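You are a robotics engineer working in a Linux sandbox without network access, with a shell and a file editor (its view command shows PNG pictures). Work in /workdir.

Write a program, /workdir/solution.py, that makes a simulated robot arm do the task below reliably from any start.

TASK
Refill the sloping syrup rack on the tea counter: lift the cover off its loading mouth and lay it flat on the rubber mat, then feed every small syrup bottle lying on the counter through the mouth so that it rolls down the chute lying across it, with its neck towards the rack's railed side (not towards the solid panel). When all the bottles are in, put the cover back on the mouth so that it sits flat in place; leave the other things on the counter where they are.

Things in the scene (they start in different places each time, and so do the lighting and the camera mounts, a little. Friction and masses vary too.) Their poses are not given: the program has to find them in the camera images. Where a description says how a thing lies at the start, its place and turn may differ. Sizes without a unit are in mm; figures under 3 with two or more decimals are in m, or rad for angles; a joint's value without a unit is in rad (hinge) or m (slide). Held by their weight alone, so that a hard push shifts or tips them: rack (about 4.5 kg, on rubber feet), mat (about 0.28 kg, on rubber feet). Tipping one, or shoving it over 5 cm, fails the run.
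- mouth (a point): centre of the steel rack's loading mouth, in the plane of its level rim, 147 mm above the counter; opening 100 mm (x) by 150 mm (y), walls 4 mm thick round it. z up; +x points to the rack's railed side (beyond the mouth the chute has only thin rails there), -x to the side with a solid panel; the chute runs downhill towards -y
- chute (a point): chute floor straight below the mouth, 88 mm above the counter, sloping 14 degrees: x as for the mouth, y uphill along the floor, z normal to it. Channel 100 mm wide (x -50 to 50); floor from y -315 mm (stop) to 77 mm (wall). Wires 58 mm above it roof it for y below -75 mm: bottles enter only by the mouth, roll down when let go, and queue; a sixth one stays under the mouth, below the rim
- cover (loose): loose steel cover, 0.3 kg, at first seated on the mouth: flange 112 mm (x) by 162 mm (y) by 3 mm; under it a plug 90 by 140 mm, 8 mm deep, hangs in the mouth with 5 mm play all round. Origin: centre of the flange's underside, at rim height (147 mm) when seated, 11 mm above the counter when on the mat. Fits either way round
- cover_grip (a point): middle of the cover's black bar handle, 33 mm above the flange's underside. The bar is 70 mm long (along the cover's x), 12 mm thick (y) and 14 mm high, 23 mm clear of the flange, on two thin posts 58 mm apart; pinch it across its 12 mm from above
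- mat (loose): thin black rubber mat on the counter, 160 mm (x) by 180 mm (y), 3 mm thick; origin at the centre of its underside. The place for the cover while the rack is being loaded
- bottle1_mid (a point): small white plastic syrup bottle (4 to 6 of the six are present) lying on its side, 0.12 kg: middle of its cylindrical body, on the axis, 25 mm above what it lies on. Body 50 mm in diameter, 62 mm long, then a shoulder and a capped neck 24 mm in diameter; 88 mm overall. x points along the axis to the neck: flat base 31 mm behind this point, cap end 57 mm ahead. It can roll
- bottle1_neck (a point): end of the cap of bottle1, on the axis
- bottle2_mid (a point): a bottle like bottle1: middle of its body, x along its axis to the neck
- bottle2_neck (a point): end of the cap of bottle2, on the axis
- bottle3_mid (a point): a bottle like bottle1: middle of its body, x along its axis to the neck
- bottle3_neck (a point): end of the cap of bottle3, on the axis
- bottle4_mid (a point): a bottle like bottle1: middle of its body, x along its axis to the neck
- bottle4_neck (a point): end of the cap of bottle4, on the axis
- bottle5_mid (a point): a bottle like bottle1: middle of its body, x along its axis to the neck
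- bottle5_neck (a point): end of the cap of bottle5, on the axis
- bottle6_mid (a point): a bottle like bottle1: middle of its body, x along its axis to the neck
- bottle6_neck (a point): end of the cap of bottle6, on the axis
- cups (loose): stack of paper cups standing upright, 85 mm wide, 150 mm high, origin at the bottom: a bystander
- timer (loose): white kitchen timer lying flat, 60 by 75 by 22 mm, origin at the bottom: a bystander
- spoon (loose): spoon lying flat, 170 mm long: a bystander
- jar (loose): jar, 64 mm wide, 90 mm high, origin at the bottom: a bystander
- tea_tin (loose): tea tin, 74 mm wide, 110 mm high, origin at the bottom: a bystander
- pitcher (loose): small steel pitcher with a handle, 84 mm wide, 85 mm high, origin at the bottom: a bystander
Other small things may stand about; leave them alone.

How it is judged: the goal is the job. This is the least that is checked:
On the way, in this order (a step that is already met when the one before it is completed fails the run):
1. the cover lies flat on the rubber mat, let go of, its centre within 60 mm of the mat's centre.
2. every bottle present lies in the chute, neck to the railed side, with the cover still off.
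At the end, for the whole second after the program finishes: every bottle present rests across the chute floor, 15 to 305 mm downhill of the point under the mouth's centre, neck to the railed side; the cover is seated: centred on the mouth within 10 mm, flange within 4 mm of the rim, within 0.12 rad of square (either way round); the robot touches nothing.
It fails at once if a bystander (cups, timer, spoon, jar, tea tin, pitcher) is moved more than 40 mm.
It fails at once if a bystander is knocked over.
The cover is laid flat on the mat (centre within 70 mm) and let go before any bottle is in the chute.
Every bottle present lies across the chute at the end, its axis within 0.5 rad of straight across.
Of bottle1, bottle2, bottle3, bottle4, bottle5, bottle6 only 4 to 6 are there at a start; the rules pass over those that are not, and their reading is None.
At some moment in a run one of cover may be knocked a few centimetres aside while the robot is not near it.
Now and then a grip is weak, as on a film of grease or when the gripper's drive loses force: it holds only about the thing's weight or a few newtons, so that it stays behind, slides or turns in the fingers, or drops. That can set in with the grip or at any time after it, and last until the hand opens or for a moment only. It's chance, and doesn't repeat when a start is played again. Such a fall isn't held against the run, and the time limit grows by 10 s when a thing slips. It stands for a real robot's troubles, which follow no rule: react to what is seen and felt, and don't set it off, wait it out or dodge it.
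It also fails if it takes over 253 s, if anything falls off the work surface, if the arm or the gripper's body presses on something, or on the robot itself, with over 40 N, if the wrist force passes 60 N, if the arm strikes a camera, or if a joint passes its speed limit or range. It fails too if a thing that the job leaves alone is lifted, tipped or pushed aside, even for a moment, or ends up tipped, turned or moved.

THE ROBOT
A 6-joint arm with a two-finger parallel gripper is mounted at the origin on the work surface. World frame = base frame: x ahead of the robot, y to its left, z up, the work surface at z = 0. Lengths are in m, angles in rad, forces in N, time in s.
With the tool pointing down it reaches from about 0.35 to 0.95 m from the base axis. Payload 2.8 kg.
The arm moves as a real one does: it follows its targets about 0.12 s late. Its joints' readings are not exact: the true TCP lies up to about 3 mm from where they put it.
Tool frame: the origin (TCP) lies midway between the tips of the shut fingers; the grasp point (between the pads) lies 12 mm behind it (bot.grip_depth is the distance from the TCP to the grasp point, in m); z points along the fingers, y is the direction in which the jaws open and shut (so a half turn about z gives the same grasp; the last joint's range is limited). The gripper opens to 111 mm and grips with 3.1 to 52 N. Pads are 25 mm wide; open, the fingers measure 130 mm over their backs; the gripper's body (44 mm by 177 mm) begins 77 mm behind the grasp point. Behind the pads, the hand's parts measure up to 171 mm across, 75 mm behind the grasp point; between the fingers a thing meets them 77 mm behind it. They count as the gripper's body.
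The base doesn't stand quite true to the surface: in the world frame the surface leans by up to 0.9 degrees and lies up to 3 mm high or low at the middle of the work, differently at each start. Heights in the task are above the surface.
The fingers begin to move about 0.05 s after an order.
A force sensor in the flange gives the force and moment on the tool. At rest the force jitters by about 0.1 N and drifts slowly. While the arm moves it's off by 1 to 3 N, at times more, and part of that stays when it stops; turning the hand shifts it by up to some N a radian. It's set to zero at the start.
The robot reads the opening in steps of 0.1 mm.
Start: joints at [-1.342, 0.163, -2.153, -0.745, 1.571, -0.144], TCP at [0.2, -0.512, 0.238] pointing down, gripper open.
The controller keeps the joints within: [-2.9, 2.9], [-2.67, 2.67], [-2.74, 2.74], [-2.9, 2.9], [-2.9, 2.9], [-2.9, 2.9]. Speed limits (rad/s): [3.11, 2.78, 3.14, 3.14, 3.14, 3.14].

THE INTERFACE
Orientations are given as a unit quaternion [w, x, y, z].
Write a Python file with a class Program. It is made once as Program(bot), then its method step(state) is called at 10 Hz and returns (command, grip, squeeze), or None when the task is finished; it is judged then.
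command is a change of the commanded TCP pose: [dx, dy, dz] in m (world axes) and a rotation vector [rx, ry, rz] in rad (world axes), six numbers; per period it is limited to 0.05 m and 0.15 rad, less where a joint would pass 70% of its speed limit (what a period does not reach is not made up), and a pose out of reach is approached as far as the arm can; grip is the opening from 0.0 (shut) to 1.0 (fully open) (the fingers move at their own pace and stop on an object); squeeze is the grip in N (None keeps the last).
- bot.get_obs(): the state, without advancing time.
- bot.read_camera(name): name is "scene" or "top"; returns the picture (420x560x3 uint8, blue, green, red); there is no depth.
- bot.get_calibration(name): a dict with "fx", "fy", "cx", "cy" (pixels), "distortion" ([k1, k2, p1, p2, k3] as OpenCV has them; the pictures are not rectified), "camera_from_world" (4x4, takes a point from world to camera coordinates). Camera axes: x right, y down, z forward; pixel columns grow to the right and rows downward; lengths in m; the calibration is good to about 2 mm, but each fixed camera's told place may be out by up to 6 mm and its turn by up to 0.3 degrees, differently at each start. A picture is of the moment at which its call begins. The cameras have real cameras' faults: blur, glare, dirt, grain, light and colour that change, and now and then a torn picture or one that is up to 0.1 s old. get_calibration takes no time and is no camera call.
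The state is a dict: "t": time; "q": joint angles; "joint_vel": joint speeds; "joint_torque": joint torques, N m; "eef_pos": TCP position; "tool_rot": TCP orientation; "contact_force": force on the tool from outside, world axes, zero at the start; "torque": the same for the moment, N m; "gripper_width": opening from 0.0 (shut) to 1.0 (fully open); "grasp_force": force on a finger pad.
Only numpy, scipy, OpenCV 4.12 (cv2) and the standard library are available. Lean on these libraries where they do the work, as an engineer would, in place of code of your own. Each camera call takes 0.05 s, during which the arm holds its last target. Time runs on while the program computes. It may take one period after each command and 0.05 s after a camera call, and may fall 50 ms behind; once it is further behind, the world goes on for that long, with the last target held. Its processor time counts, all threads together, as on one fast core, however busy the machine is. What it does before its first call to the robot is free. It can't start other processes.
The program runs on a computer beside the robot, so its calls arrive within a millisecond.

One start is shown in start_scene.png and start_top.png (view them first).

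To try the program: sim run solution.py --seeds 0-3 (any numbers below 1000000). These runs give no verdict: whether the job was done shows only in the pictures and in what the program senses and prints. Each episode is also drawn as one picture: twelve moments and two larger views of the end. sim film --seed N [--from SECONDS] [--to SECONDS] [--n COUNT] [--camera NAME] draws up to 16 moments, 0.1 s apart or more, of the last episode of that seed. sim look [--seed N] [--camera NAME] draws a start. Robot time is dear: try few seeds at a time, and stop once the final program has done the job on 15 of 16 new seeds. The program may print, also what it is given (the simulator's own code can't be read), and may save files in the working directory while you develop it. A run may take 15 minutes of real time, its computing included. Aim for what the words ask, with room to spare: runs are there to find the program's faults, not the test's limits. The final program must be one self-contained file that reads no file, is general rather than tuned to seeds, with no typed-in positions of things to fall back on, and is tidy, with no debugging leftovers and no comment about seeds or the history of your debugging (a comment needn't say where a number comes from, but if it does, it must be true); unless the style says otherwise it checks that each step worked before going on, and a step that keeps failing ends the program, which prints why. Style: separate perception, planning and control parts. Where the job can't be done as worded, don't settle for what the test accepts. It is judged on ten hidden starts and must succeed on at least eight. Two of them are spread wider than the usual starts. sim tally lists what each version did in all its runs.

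View /workdir/start_scene.png

View /workdir/start_top.png

```bash
cd /workdir; ls -la; sim --help; sim run --help; sim look --help; sim film --help; nproc; python3 -c "import cv2,scipy,numpy;print(cv2.__version__,scipy.__version__,numpy.__version__)"; python3 -c "import matplotlib"
```

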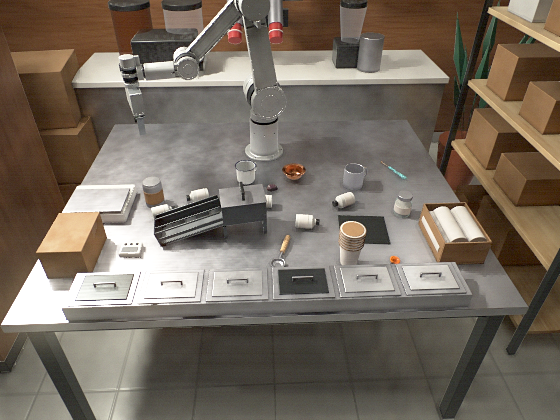

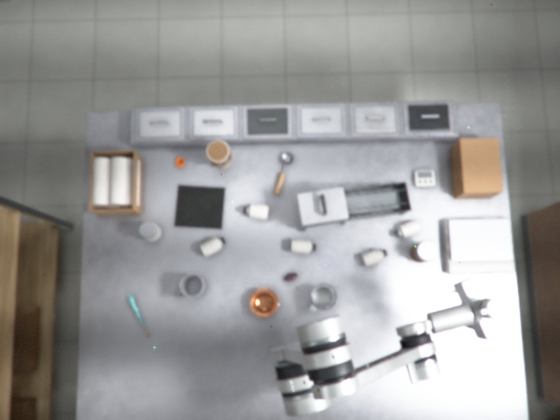

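```text
total 648
drwxr-xr-x  3 agent agent   4096 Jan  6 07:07 .
drwxr-xr-x 23 root  root    4096 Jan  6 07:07 ..
drwxr-xr-x  2 agent agent   4096 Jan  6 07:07 pics
-rw-r--r--  1 agent agent 393698 Jan  1  1970 start_scene.png
-rw-r--r--  1 agent agent 252421 Jan  1  1970 start_top.png
usage: sim [-h] {run,look,film,tally} ...

positional arguments:
  {run,look,film,tally}

options:
  -h, --help            show this help message and exit
usage: sim run [-h] [--seeds SEEDS] [--film] program

positional arguments:
  program

options:
  -h, --help     show this help message and exit
  --seeds SEEDS
  --film
usage: sim look [-h] [--seed SEED] [--camera CAMERA]

options:
  -h, --help       show this help message and exit
  --seed SEED
  --camera CAMERA
usage: sim film [-h] [--seed SEED] [--from START] [--to STOP] [--n N]
                [--camera CAMERA]

options:
  -h, --help       show this help message and exit
  --seed SEED
  --from START
  --to STOP
  --n N
  --camera CAMERA
4
4.12.0 1.16.1 2.3.5
Traceback (most recent call last):
  File "<string>", line 1, in <module>
    import matplotlib
ModuleNotFoundError: No module named 'matplotlib'
```

```bash
cd /workdir; mkdir -p data; cat > grab.py <<'E'
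import numpy as np, cv2, pickle, time, os
class Program:
    def __init__(s,bot):
        s.bot=bot
    def step(s,st):
        b=s.bot
        d={'st':st}
        for n in('top','scene'):
            d[n]=[b.read_camera(n) for _ in range(5)]
            d['cal_'+n]=b.get_calibration(n)
        k=len([f for f in os.listdir('/workdir/data') if f.startswith('s')])
        pickle.dump(d,open('/workdir/data/s%d.pkl'%k,'wb'))
        if k==0: print(st,d['cal_top'],d['cal_scene'],[a for a in dir(b) if a[0]!='_'])
        return None
E
time sim run grab.py --seeds 0-3; ls data pics; sim look --seed 5; sim tally
```

```text
seed 0: ran (1.8 s)
  peaks (forces smoothed over 0.04 s; joint_speed as a share of its limit): {'wrist_N': 0.02, 'joint_speed': 0.0}
  printed:
    {'t': 0.0, 'q': array([-1.34240527,  0.16307426, -2.15381678, -0.74448897,  1.57080056,
           -0.1444195 ]), 'joint_vel': array([ 0.00089065, -0.00049874, -0.00183451, -0.00065009, -0.00149701,
            0.00010692]), 'joint_torque': array([-8.49039138e-02, -2.26338545e+01,  2.23914459e+01, -4.37844745e+00,
           -3.33693736e-03,  3.62565045e-03]), 'eef_pos': array([ 0.20021349, -0.51178403,  0.2378451 ]), 'tool_rot': array([-5.44947671e-04,  8.25903589e-01, -5.63810799e-01, -5.89613139e-04]), 'contact_force': array([0., 0., 0.]), 'torque': array([-3.64793986e-05, -5.13276792e-04,  3.10486469e-04]), 'grasp_force': 0.0, 'gripper_width': 1.0005767844268205} {'fx': 532.4666666666667, 'fy': 532.4666666666667, 'cx': 284.98333333333335, 'cy': 223.5, 'distortion': array([-0.0007,  0.    ,  0.    ,  0.    ,  0.    ]), 'camera_from_world': array([[ 0.01097874, -0.99991416, -0.00715151,  0.04747059],
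           [-0.98874249, -0.00978822, -0.14930665,  0.50263555],
           [ 0.14922383,  0.0087102 , -0.98876508,  1.8942196 ],
           [ 0.        ,  0.        ,  0.        ,  1.        ]])} {'fx': 428.39124999999996, 'fy': 428.39124999999996, 'cx': 276.79625000000004, 'cy': 189.97875, 'distortion': array([0., 0., 0., 0., 0.]), 'camera_from_world': array([[ 0.0579041 ,  0.99820097,  0.01555422, -0.0799093 ],
           [ 0.57754174, -0.02078568, -0.8160965 , -0.1765309 ],
           [-0.81430501,  0.05623854, -0.5777063 ,  2.08937373],
           [ 0.        ,  0.        ,  0.        ,  1.        ]])} ['PlanningError', 'get_calibration', 'get_obs', 'grip_depth', 'read_camera']
seed 1: ran (1.8 s)
  peaks (forces smoothed over 0.04 s; joint_speed as a share of its limit): {'wrist_N': 0.02, 'joint_speed': 0.0}
seed 2: ran (1.8 s)
  peaks (forces smoothed over 0.04 s; joint_speed as a share of its limit): {'wrist_N': 0.02, 'joint_speed': 0.0}
seed 3: ran (1.8 s)
  peaks (forces smoothed over 0.04 s; joint_speed as a share of its limit): {'wrist_N': 0.03, 'joint_speed': 0.0}
4 run
data:
s0.pkl
s1.pkl
s2.pkl
s3.pkl

pics:
picture: /workdir/pics/look_1.png
version 1, grab.py: 4 runs, on seeds 0-3; peak wrist force 0 N, highest fall 0 mm, largest shift of a thing to be left alone 0 mm
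The program as it stands hasn't run.

real	0m12.992s
user	0m0.043s
sys	0m0.000s
```

```bash
cd /workdir; sim run grab.py --seeds 4-15 | grep -v peaks; cat > v1.py <<'E'
import pickle,cv2,numpy as np
def rect(im,cal,z=0,s=1000):
    xs=np.arange(1.0,0.1,-1/s); ys=np.arange(0.7,-0.7,-1/s)
    Y,X=np.meshgrid(ys,xs)
    T=cal['camera_from_world']; P=np.stack([X,Y,X*0+z],-1)@T[:3,:3].T+T[:3,3]
    u=P[...,0]/P[...,2]*cal['fx']+cal['cx']; v=P[...,1]/P[...,2]*cal['fy']+cal['cy']
    return cv2.remap(im,u.astype('f'),v.astype('f'),cv2.INTER_CUBIC)
for k in range(16):
    d=pickle.load(open(f'data/s{k}.pkl','rb'))
    t=np.median(d['top'],0).astype('uint8'); s=np.median(d['scene'],0).astype('uint8')
    for n in('top','scene'):
        T=d['cal_'+n]['camera_from_world']; print(k,n,(-T[:3,:3].T@T[:3,3]).round(3),d['cal_'+n]['distortion'],d['cal_'+n]['fx'])
    a=cv2.resize(t[90:360,60:530],None,fx=3,fy=3,interpolation=cv2.INTER_CUBIC)
    b=cv2.resize(s[110:320,40:510],None,fx=3,fy=3,interpolation=cv2.INTER_CUBIC)
    cv2.imwrite(f'data/v{k}.png',np.vstack([a,b]))
E
python3 v1.py
```

View /workdir/data/v0.png

View /workdir/data/v1.png

View /workdir/data/v2.png

View /workdir/pics/look_1.png

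```text
seed 4: ran (1.8 s)
seed 5: ran (1.8 s)
seed 6: ran (1.8 s)
seed 7: ran (1.8 s)
seed 8: ran (1.8 s)
seed 9: ran (1.8 s)
seed 10: ran (1.8 s)
seed 11: ran (1.8 s)
seed 12: ran (1.8 s)
seed 13: ran (1.8 s)
seed 14: ran (1.8 s)
seed 15: ran (1.8 s)
12 run
0 top [0.214 0.036 1.948] [-0.0007  0.      0.      0.      0.    ] 532.4666666666667
0 scene [ 1.808 -0.041  1.064] [0. 0. 0. 0. 0.] 428.39124999999996
1 top [0.211 0.031 1.954] [-0.0007  0.      0.      0.      0.    ] 532.4666666666667
1 scene [ 1.782 -0.01   1.074] [0. 0. 0. 0. 0.] 428.39124999999996
2 top [0.205 0.024 1.927] [-0.0007  0.      0.      0.      0.    ] 532.4666666666667
2 scene [ 1.777 -0.017  1.059] [0. 0. 0. 0. 0.] 428.39124999999996
3 top [0.237 0.074 1.931] [-0.0007  0.      0.      0.      0.    ] 532.4666666666667
3 scene [ 1.805 -0.011  1.047] [0. 0. 0. 0. 0.] 428.39124999999996
4 top [0.217 0.027 1.958] [-0.0007  0.      0.      0.      0.    ] 532.4666666666667
4 scene [ 1.82  -0.027  1.057] [0. 0. 0. 0. 0.] 428.39124999999996
5 top [0.229 0.052 1.931] [-0.0007  0.      0.      0.      0.    ] 532.4666666666667
5 scene [ 1.821 -0.007  1.056] [0. 0. 0. 0. 0.] 428.39124999999996
6 top [0.185 0.029 1.935] [-0.0007  0.      0.      0.      0.    ] 532.4666666666667
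6 scene [ 1.774 -0.037  1.048] [0. 0. 0. 0. 0.] 428.39124999999996
7 top [0.245 0.05  1.956] [-0.0007  0.      0.      0.      0.    ] 532.4666666666667
7 scene [ 1.832 -0.014  1.044] [0. 0. 0. 0. 0.] 428.39124999999996
8 top [0.223 0.069 1.962] [-0.0007  0.      0.      0.      0.    ] 532.4666666666667
8 scene [1.812 0.007 1.049] [0. 0. 0. 0. 0.] 428.39124999999996
9 top [0.247 0.057 1.946] [-0.0007  0.      0.      0.      0.    ] 532.4666666666667
9 scene [ 1.79  -0.007  1.053] [0. 0. 0. 0. 0.] 428.39124999999996
10 top [0.229 0.034 1.953] [-0.0007  0.      0.      0.      0.    ] 532.4666666666667
10 scene [ 1.829 -0.025  1.028] [0. 0. 0. 0. 0.] 428.39124999999996
11 top [0.215 0.062 1.96 ] [-0.0007  0.      0.      0.      0.    ] 532.4666666666667
11 scene [ 1.783 -0.012  1.077] [0. 0. 0. 0. 0.] 428.39124999999996
12 top [0.202 0.078 1.931] [-0.0007  0.      0.      0.      0.    ] 532.4666666666667
12 scene [1.808 0.006 1.058] [0. 0. 0. 0. 0.] 428.39124999999996
13 top [0.228 0.078 1.935] [-0.0007  0.      0.      0.      0.    ] 532.4666666666667
13 scene [1.775 0.012 1.085] [0. 0. 0. 0. 0.] 428.39124999999996
14 top [0.254 0.055 1.959] [-0.0007  0.      0.      0.      0.    ] 532.4666666666667
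14 scene [ 1.789 -0.004  1.028] [0. 0. 0. 0. 0.] 428.39124999999996
15 top [0.237 0.018 1.951] [-0.0007  0.      0.      0.      0.    ] 532.4666666666667
15 scene [ 1.787 -0.034  1.033] [0. 0. 0. 0. 0.] 428.39124999999996
```

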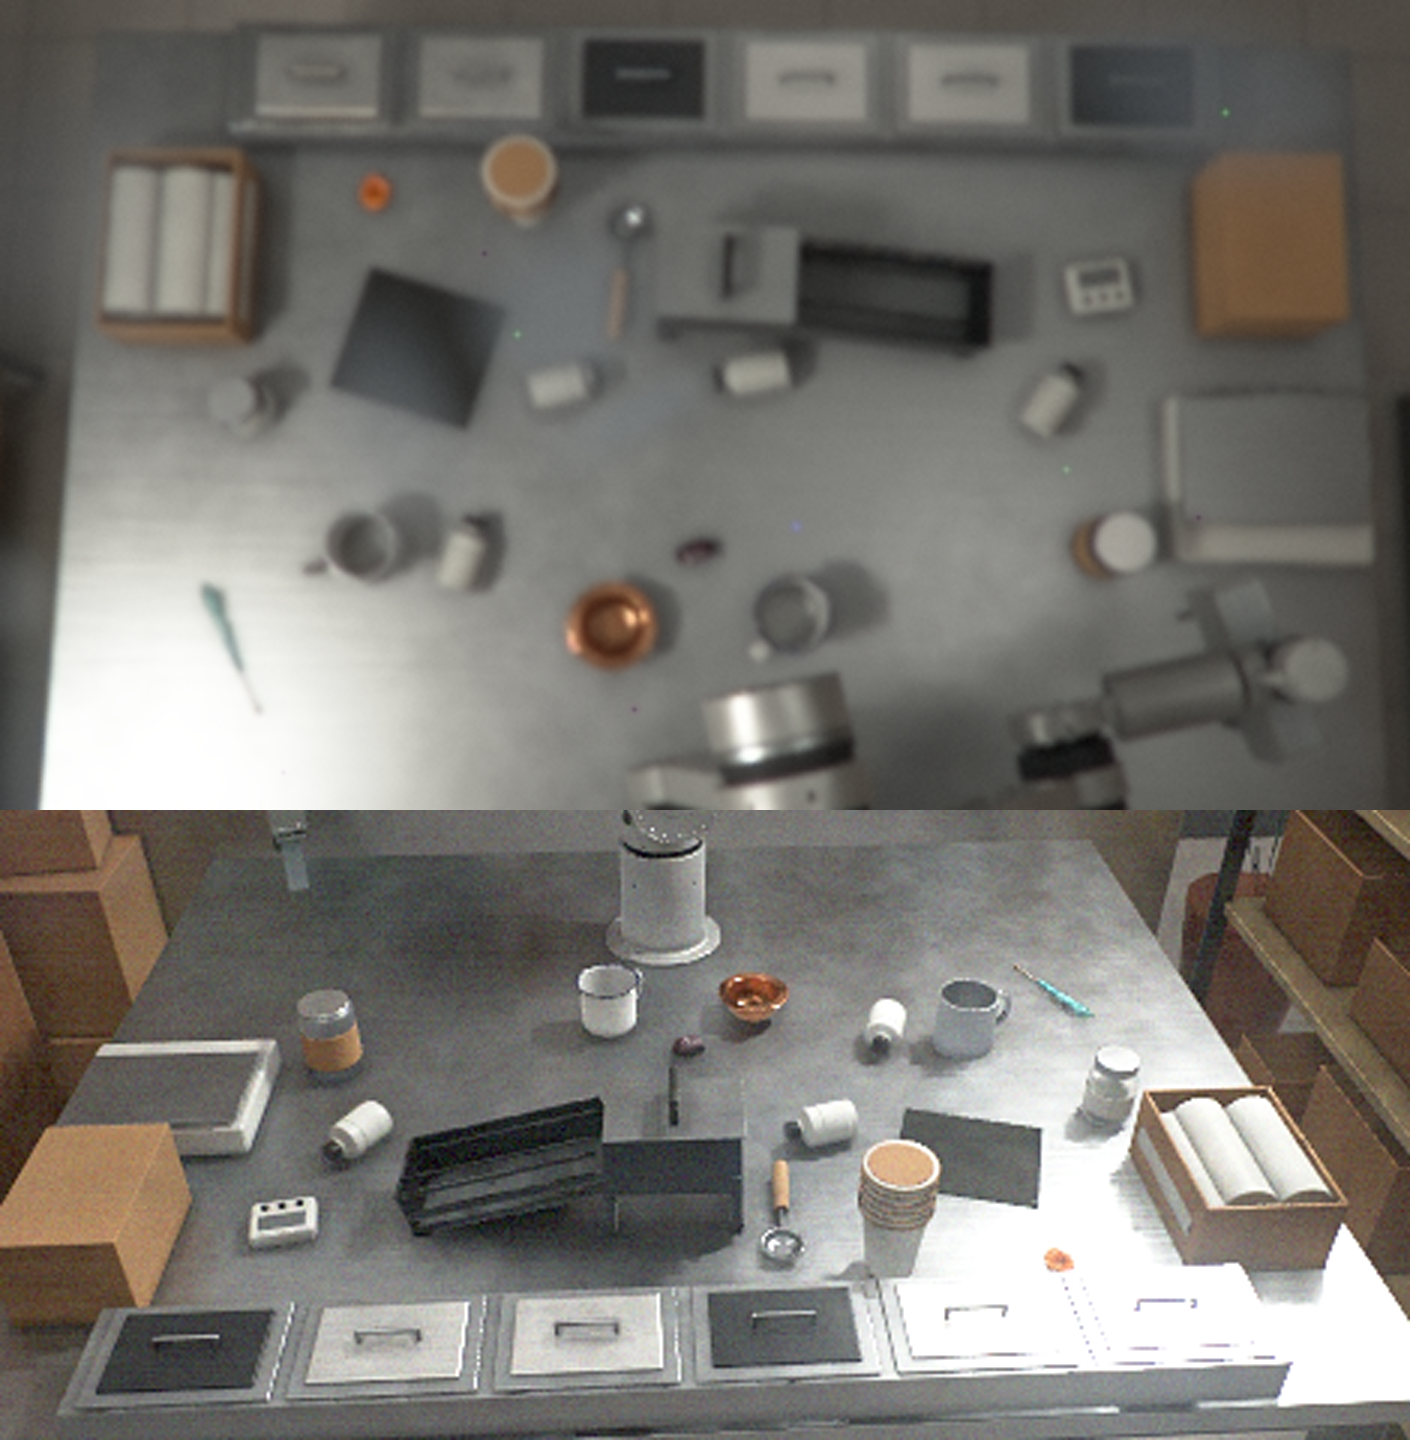

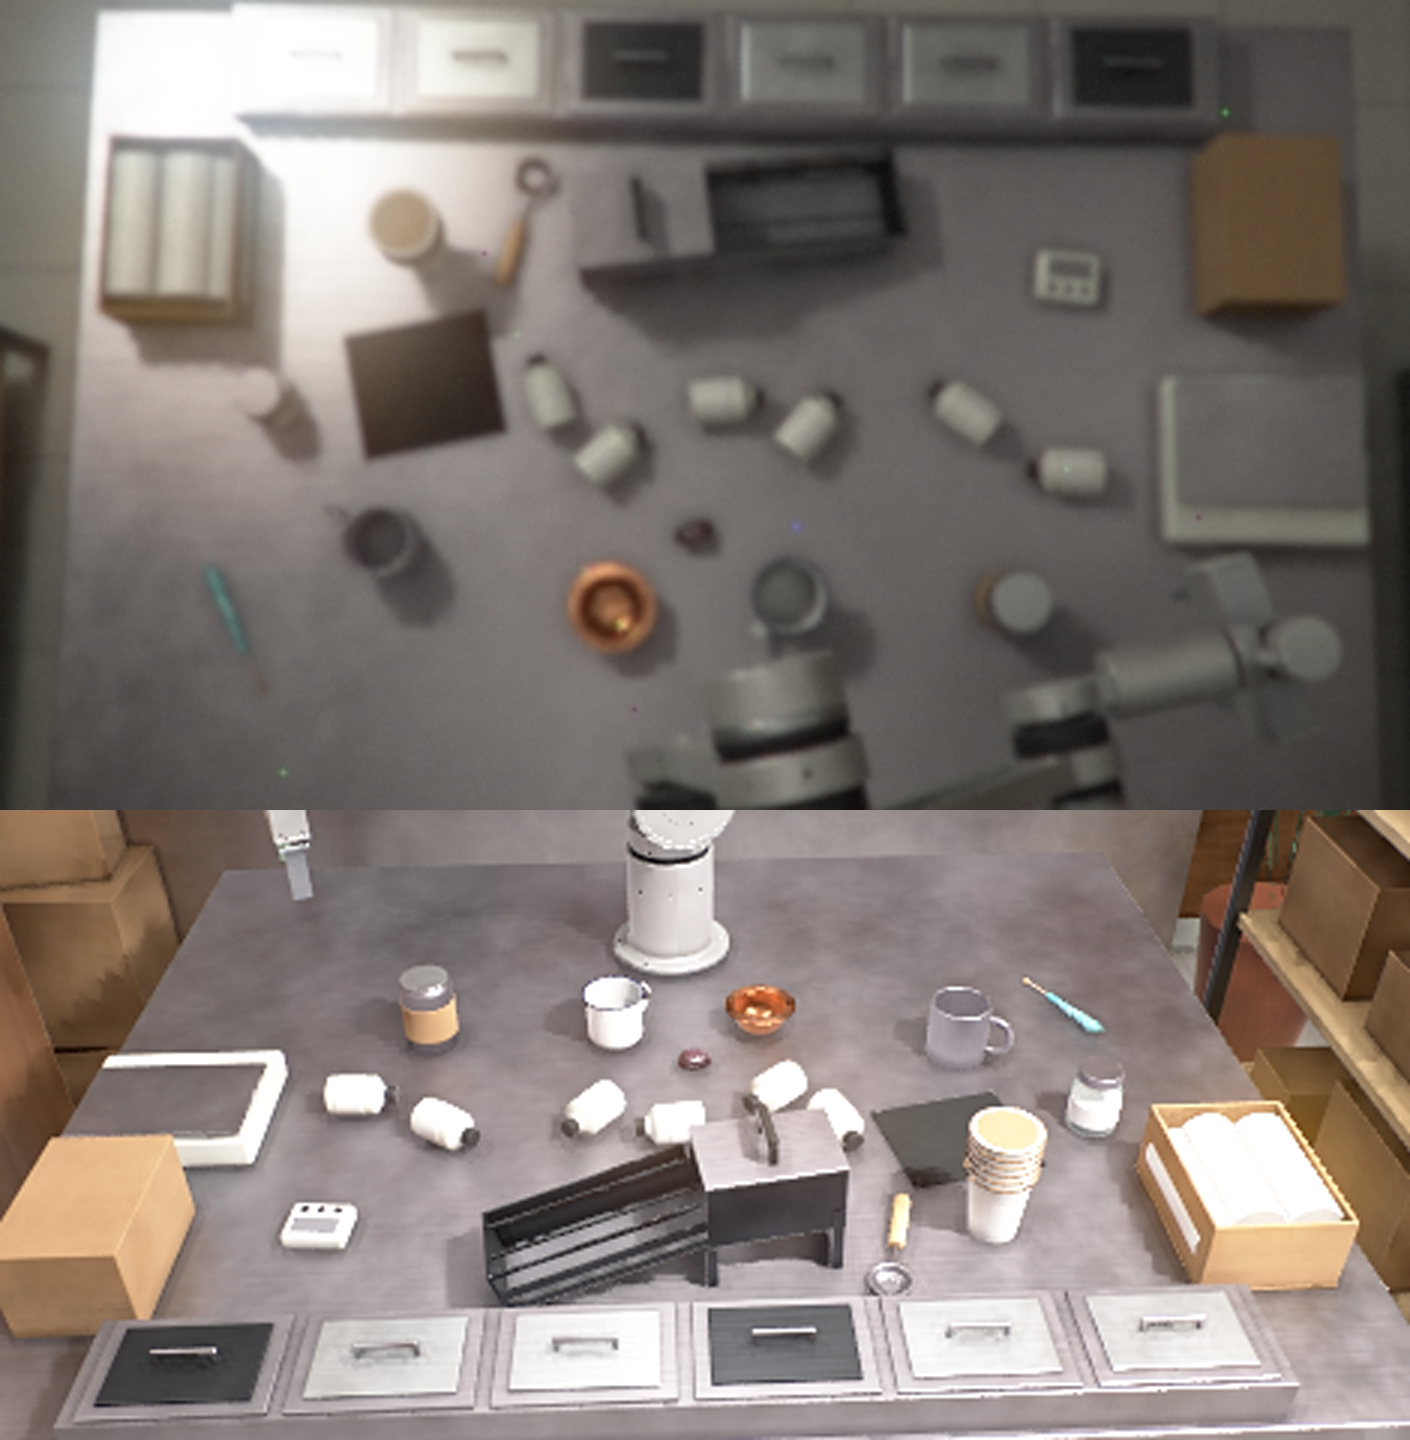

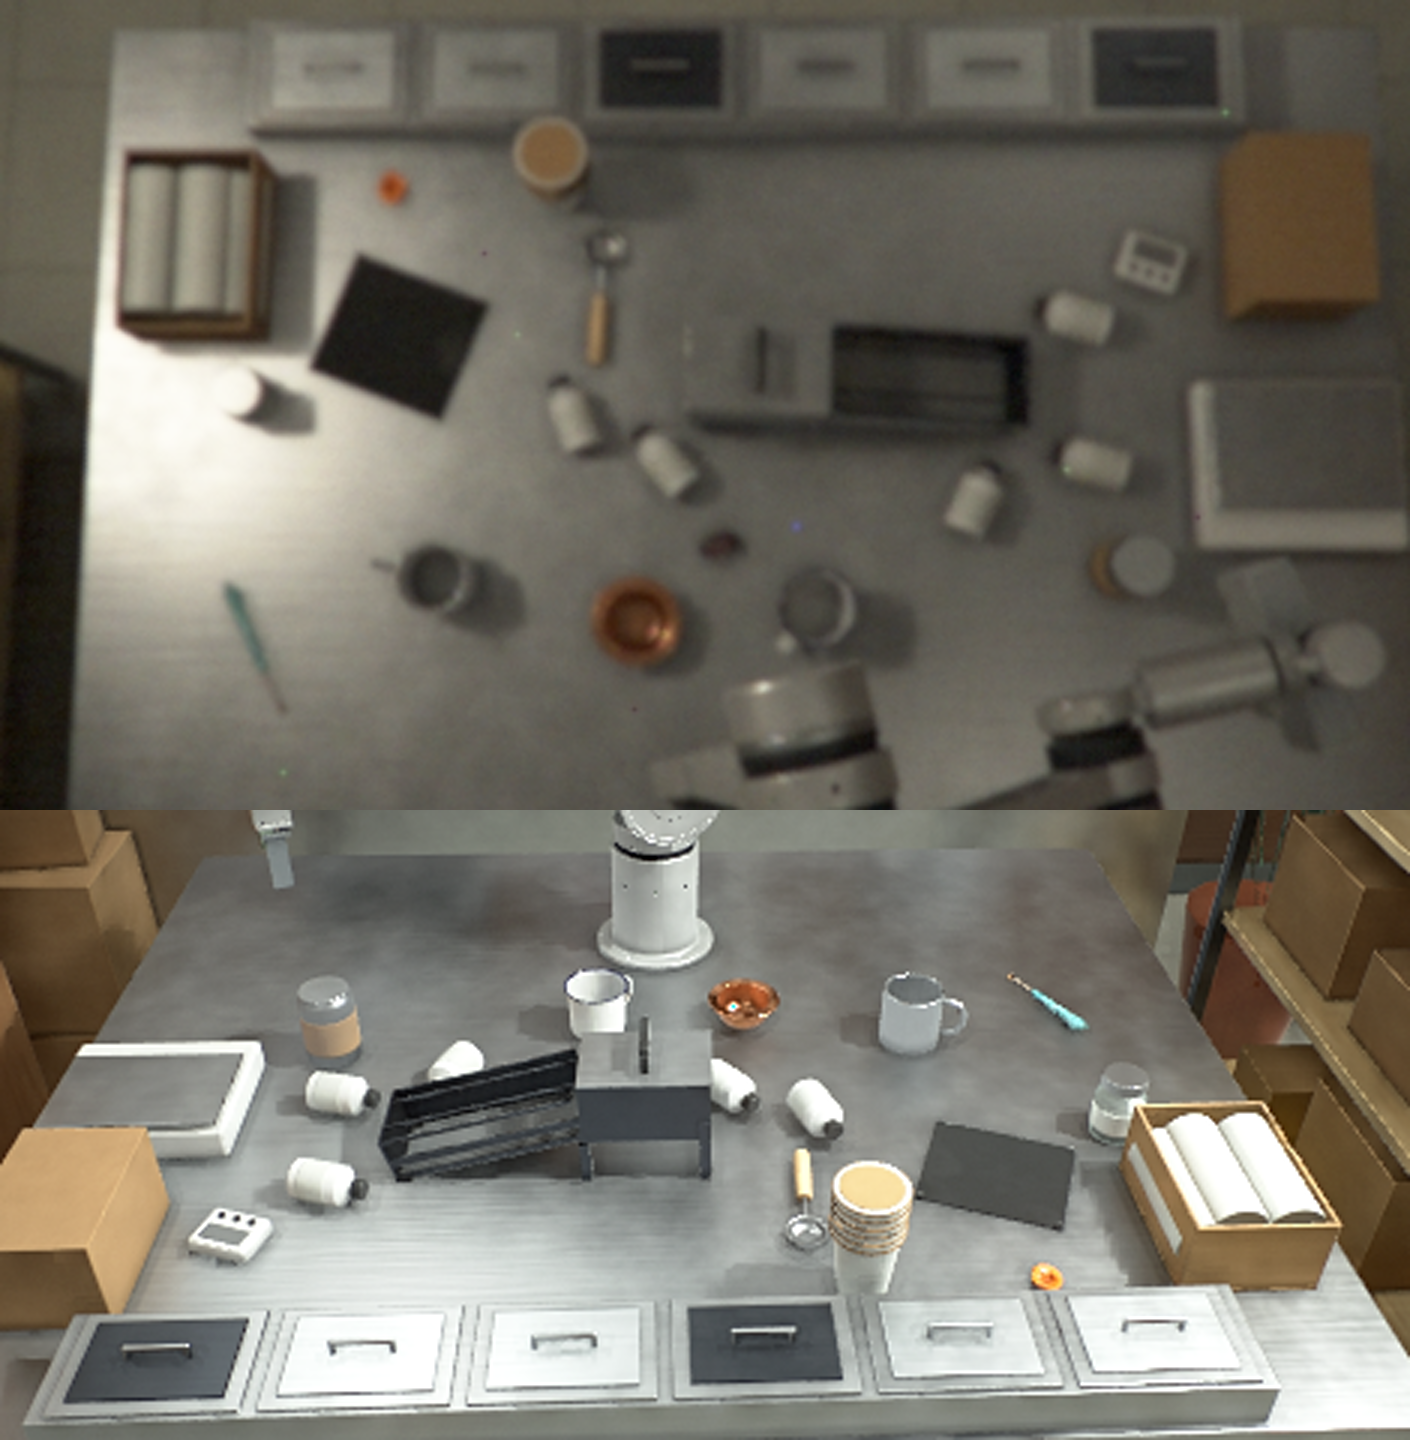

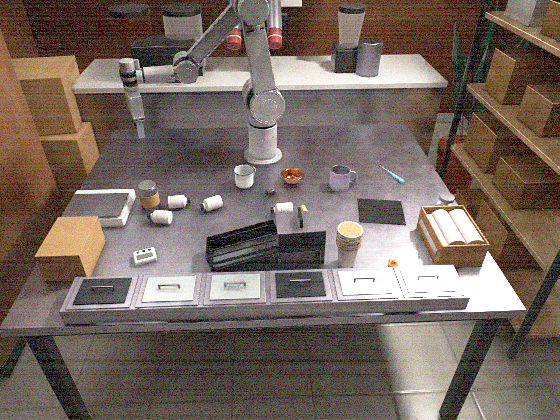

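```bash
cd /workdir; cat > v2.py <<'E'
import pickle,cv2,numpy as np
A=[];B=[]
for k in range(4,16):
    d=pickle.load(open(f'data/s{k}.pkl','rb'))
    t=np.median(d['top'],0).astype('uint8'); s=np.median(d['scene'],0).astype('uint8')
    A.append(cv2.resize(t[120:330,110:480],None,fx=1.7,fy=1.7,interpolation=cv2.INTER_CUBIC))
    B.append(cv2.resize(s[140:300,90:460],None,fx=1.7,fy=1.7,interpolation=cv2.INTER_CUBIC))
for n,L in(('A',A),('B',B)):
    cv2.imwrite(f'data/m{n}.png',np.vstack([np.hstack(L[i:i+3]) for i in range(0,12,3)]))
E
python3 v2.py
```

View /workdir/data/mA.png

View /workdir/data/mB.png

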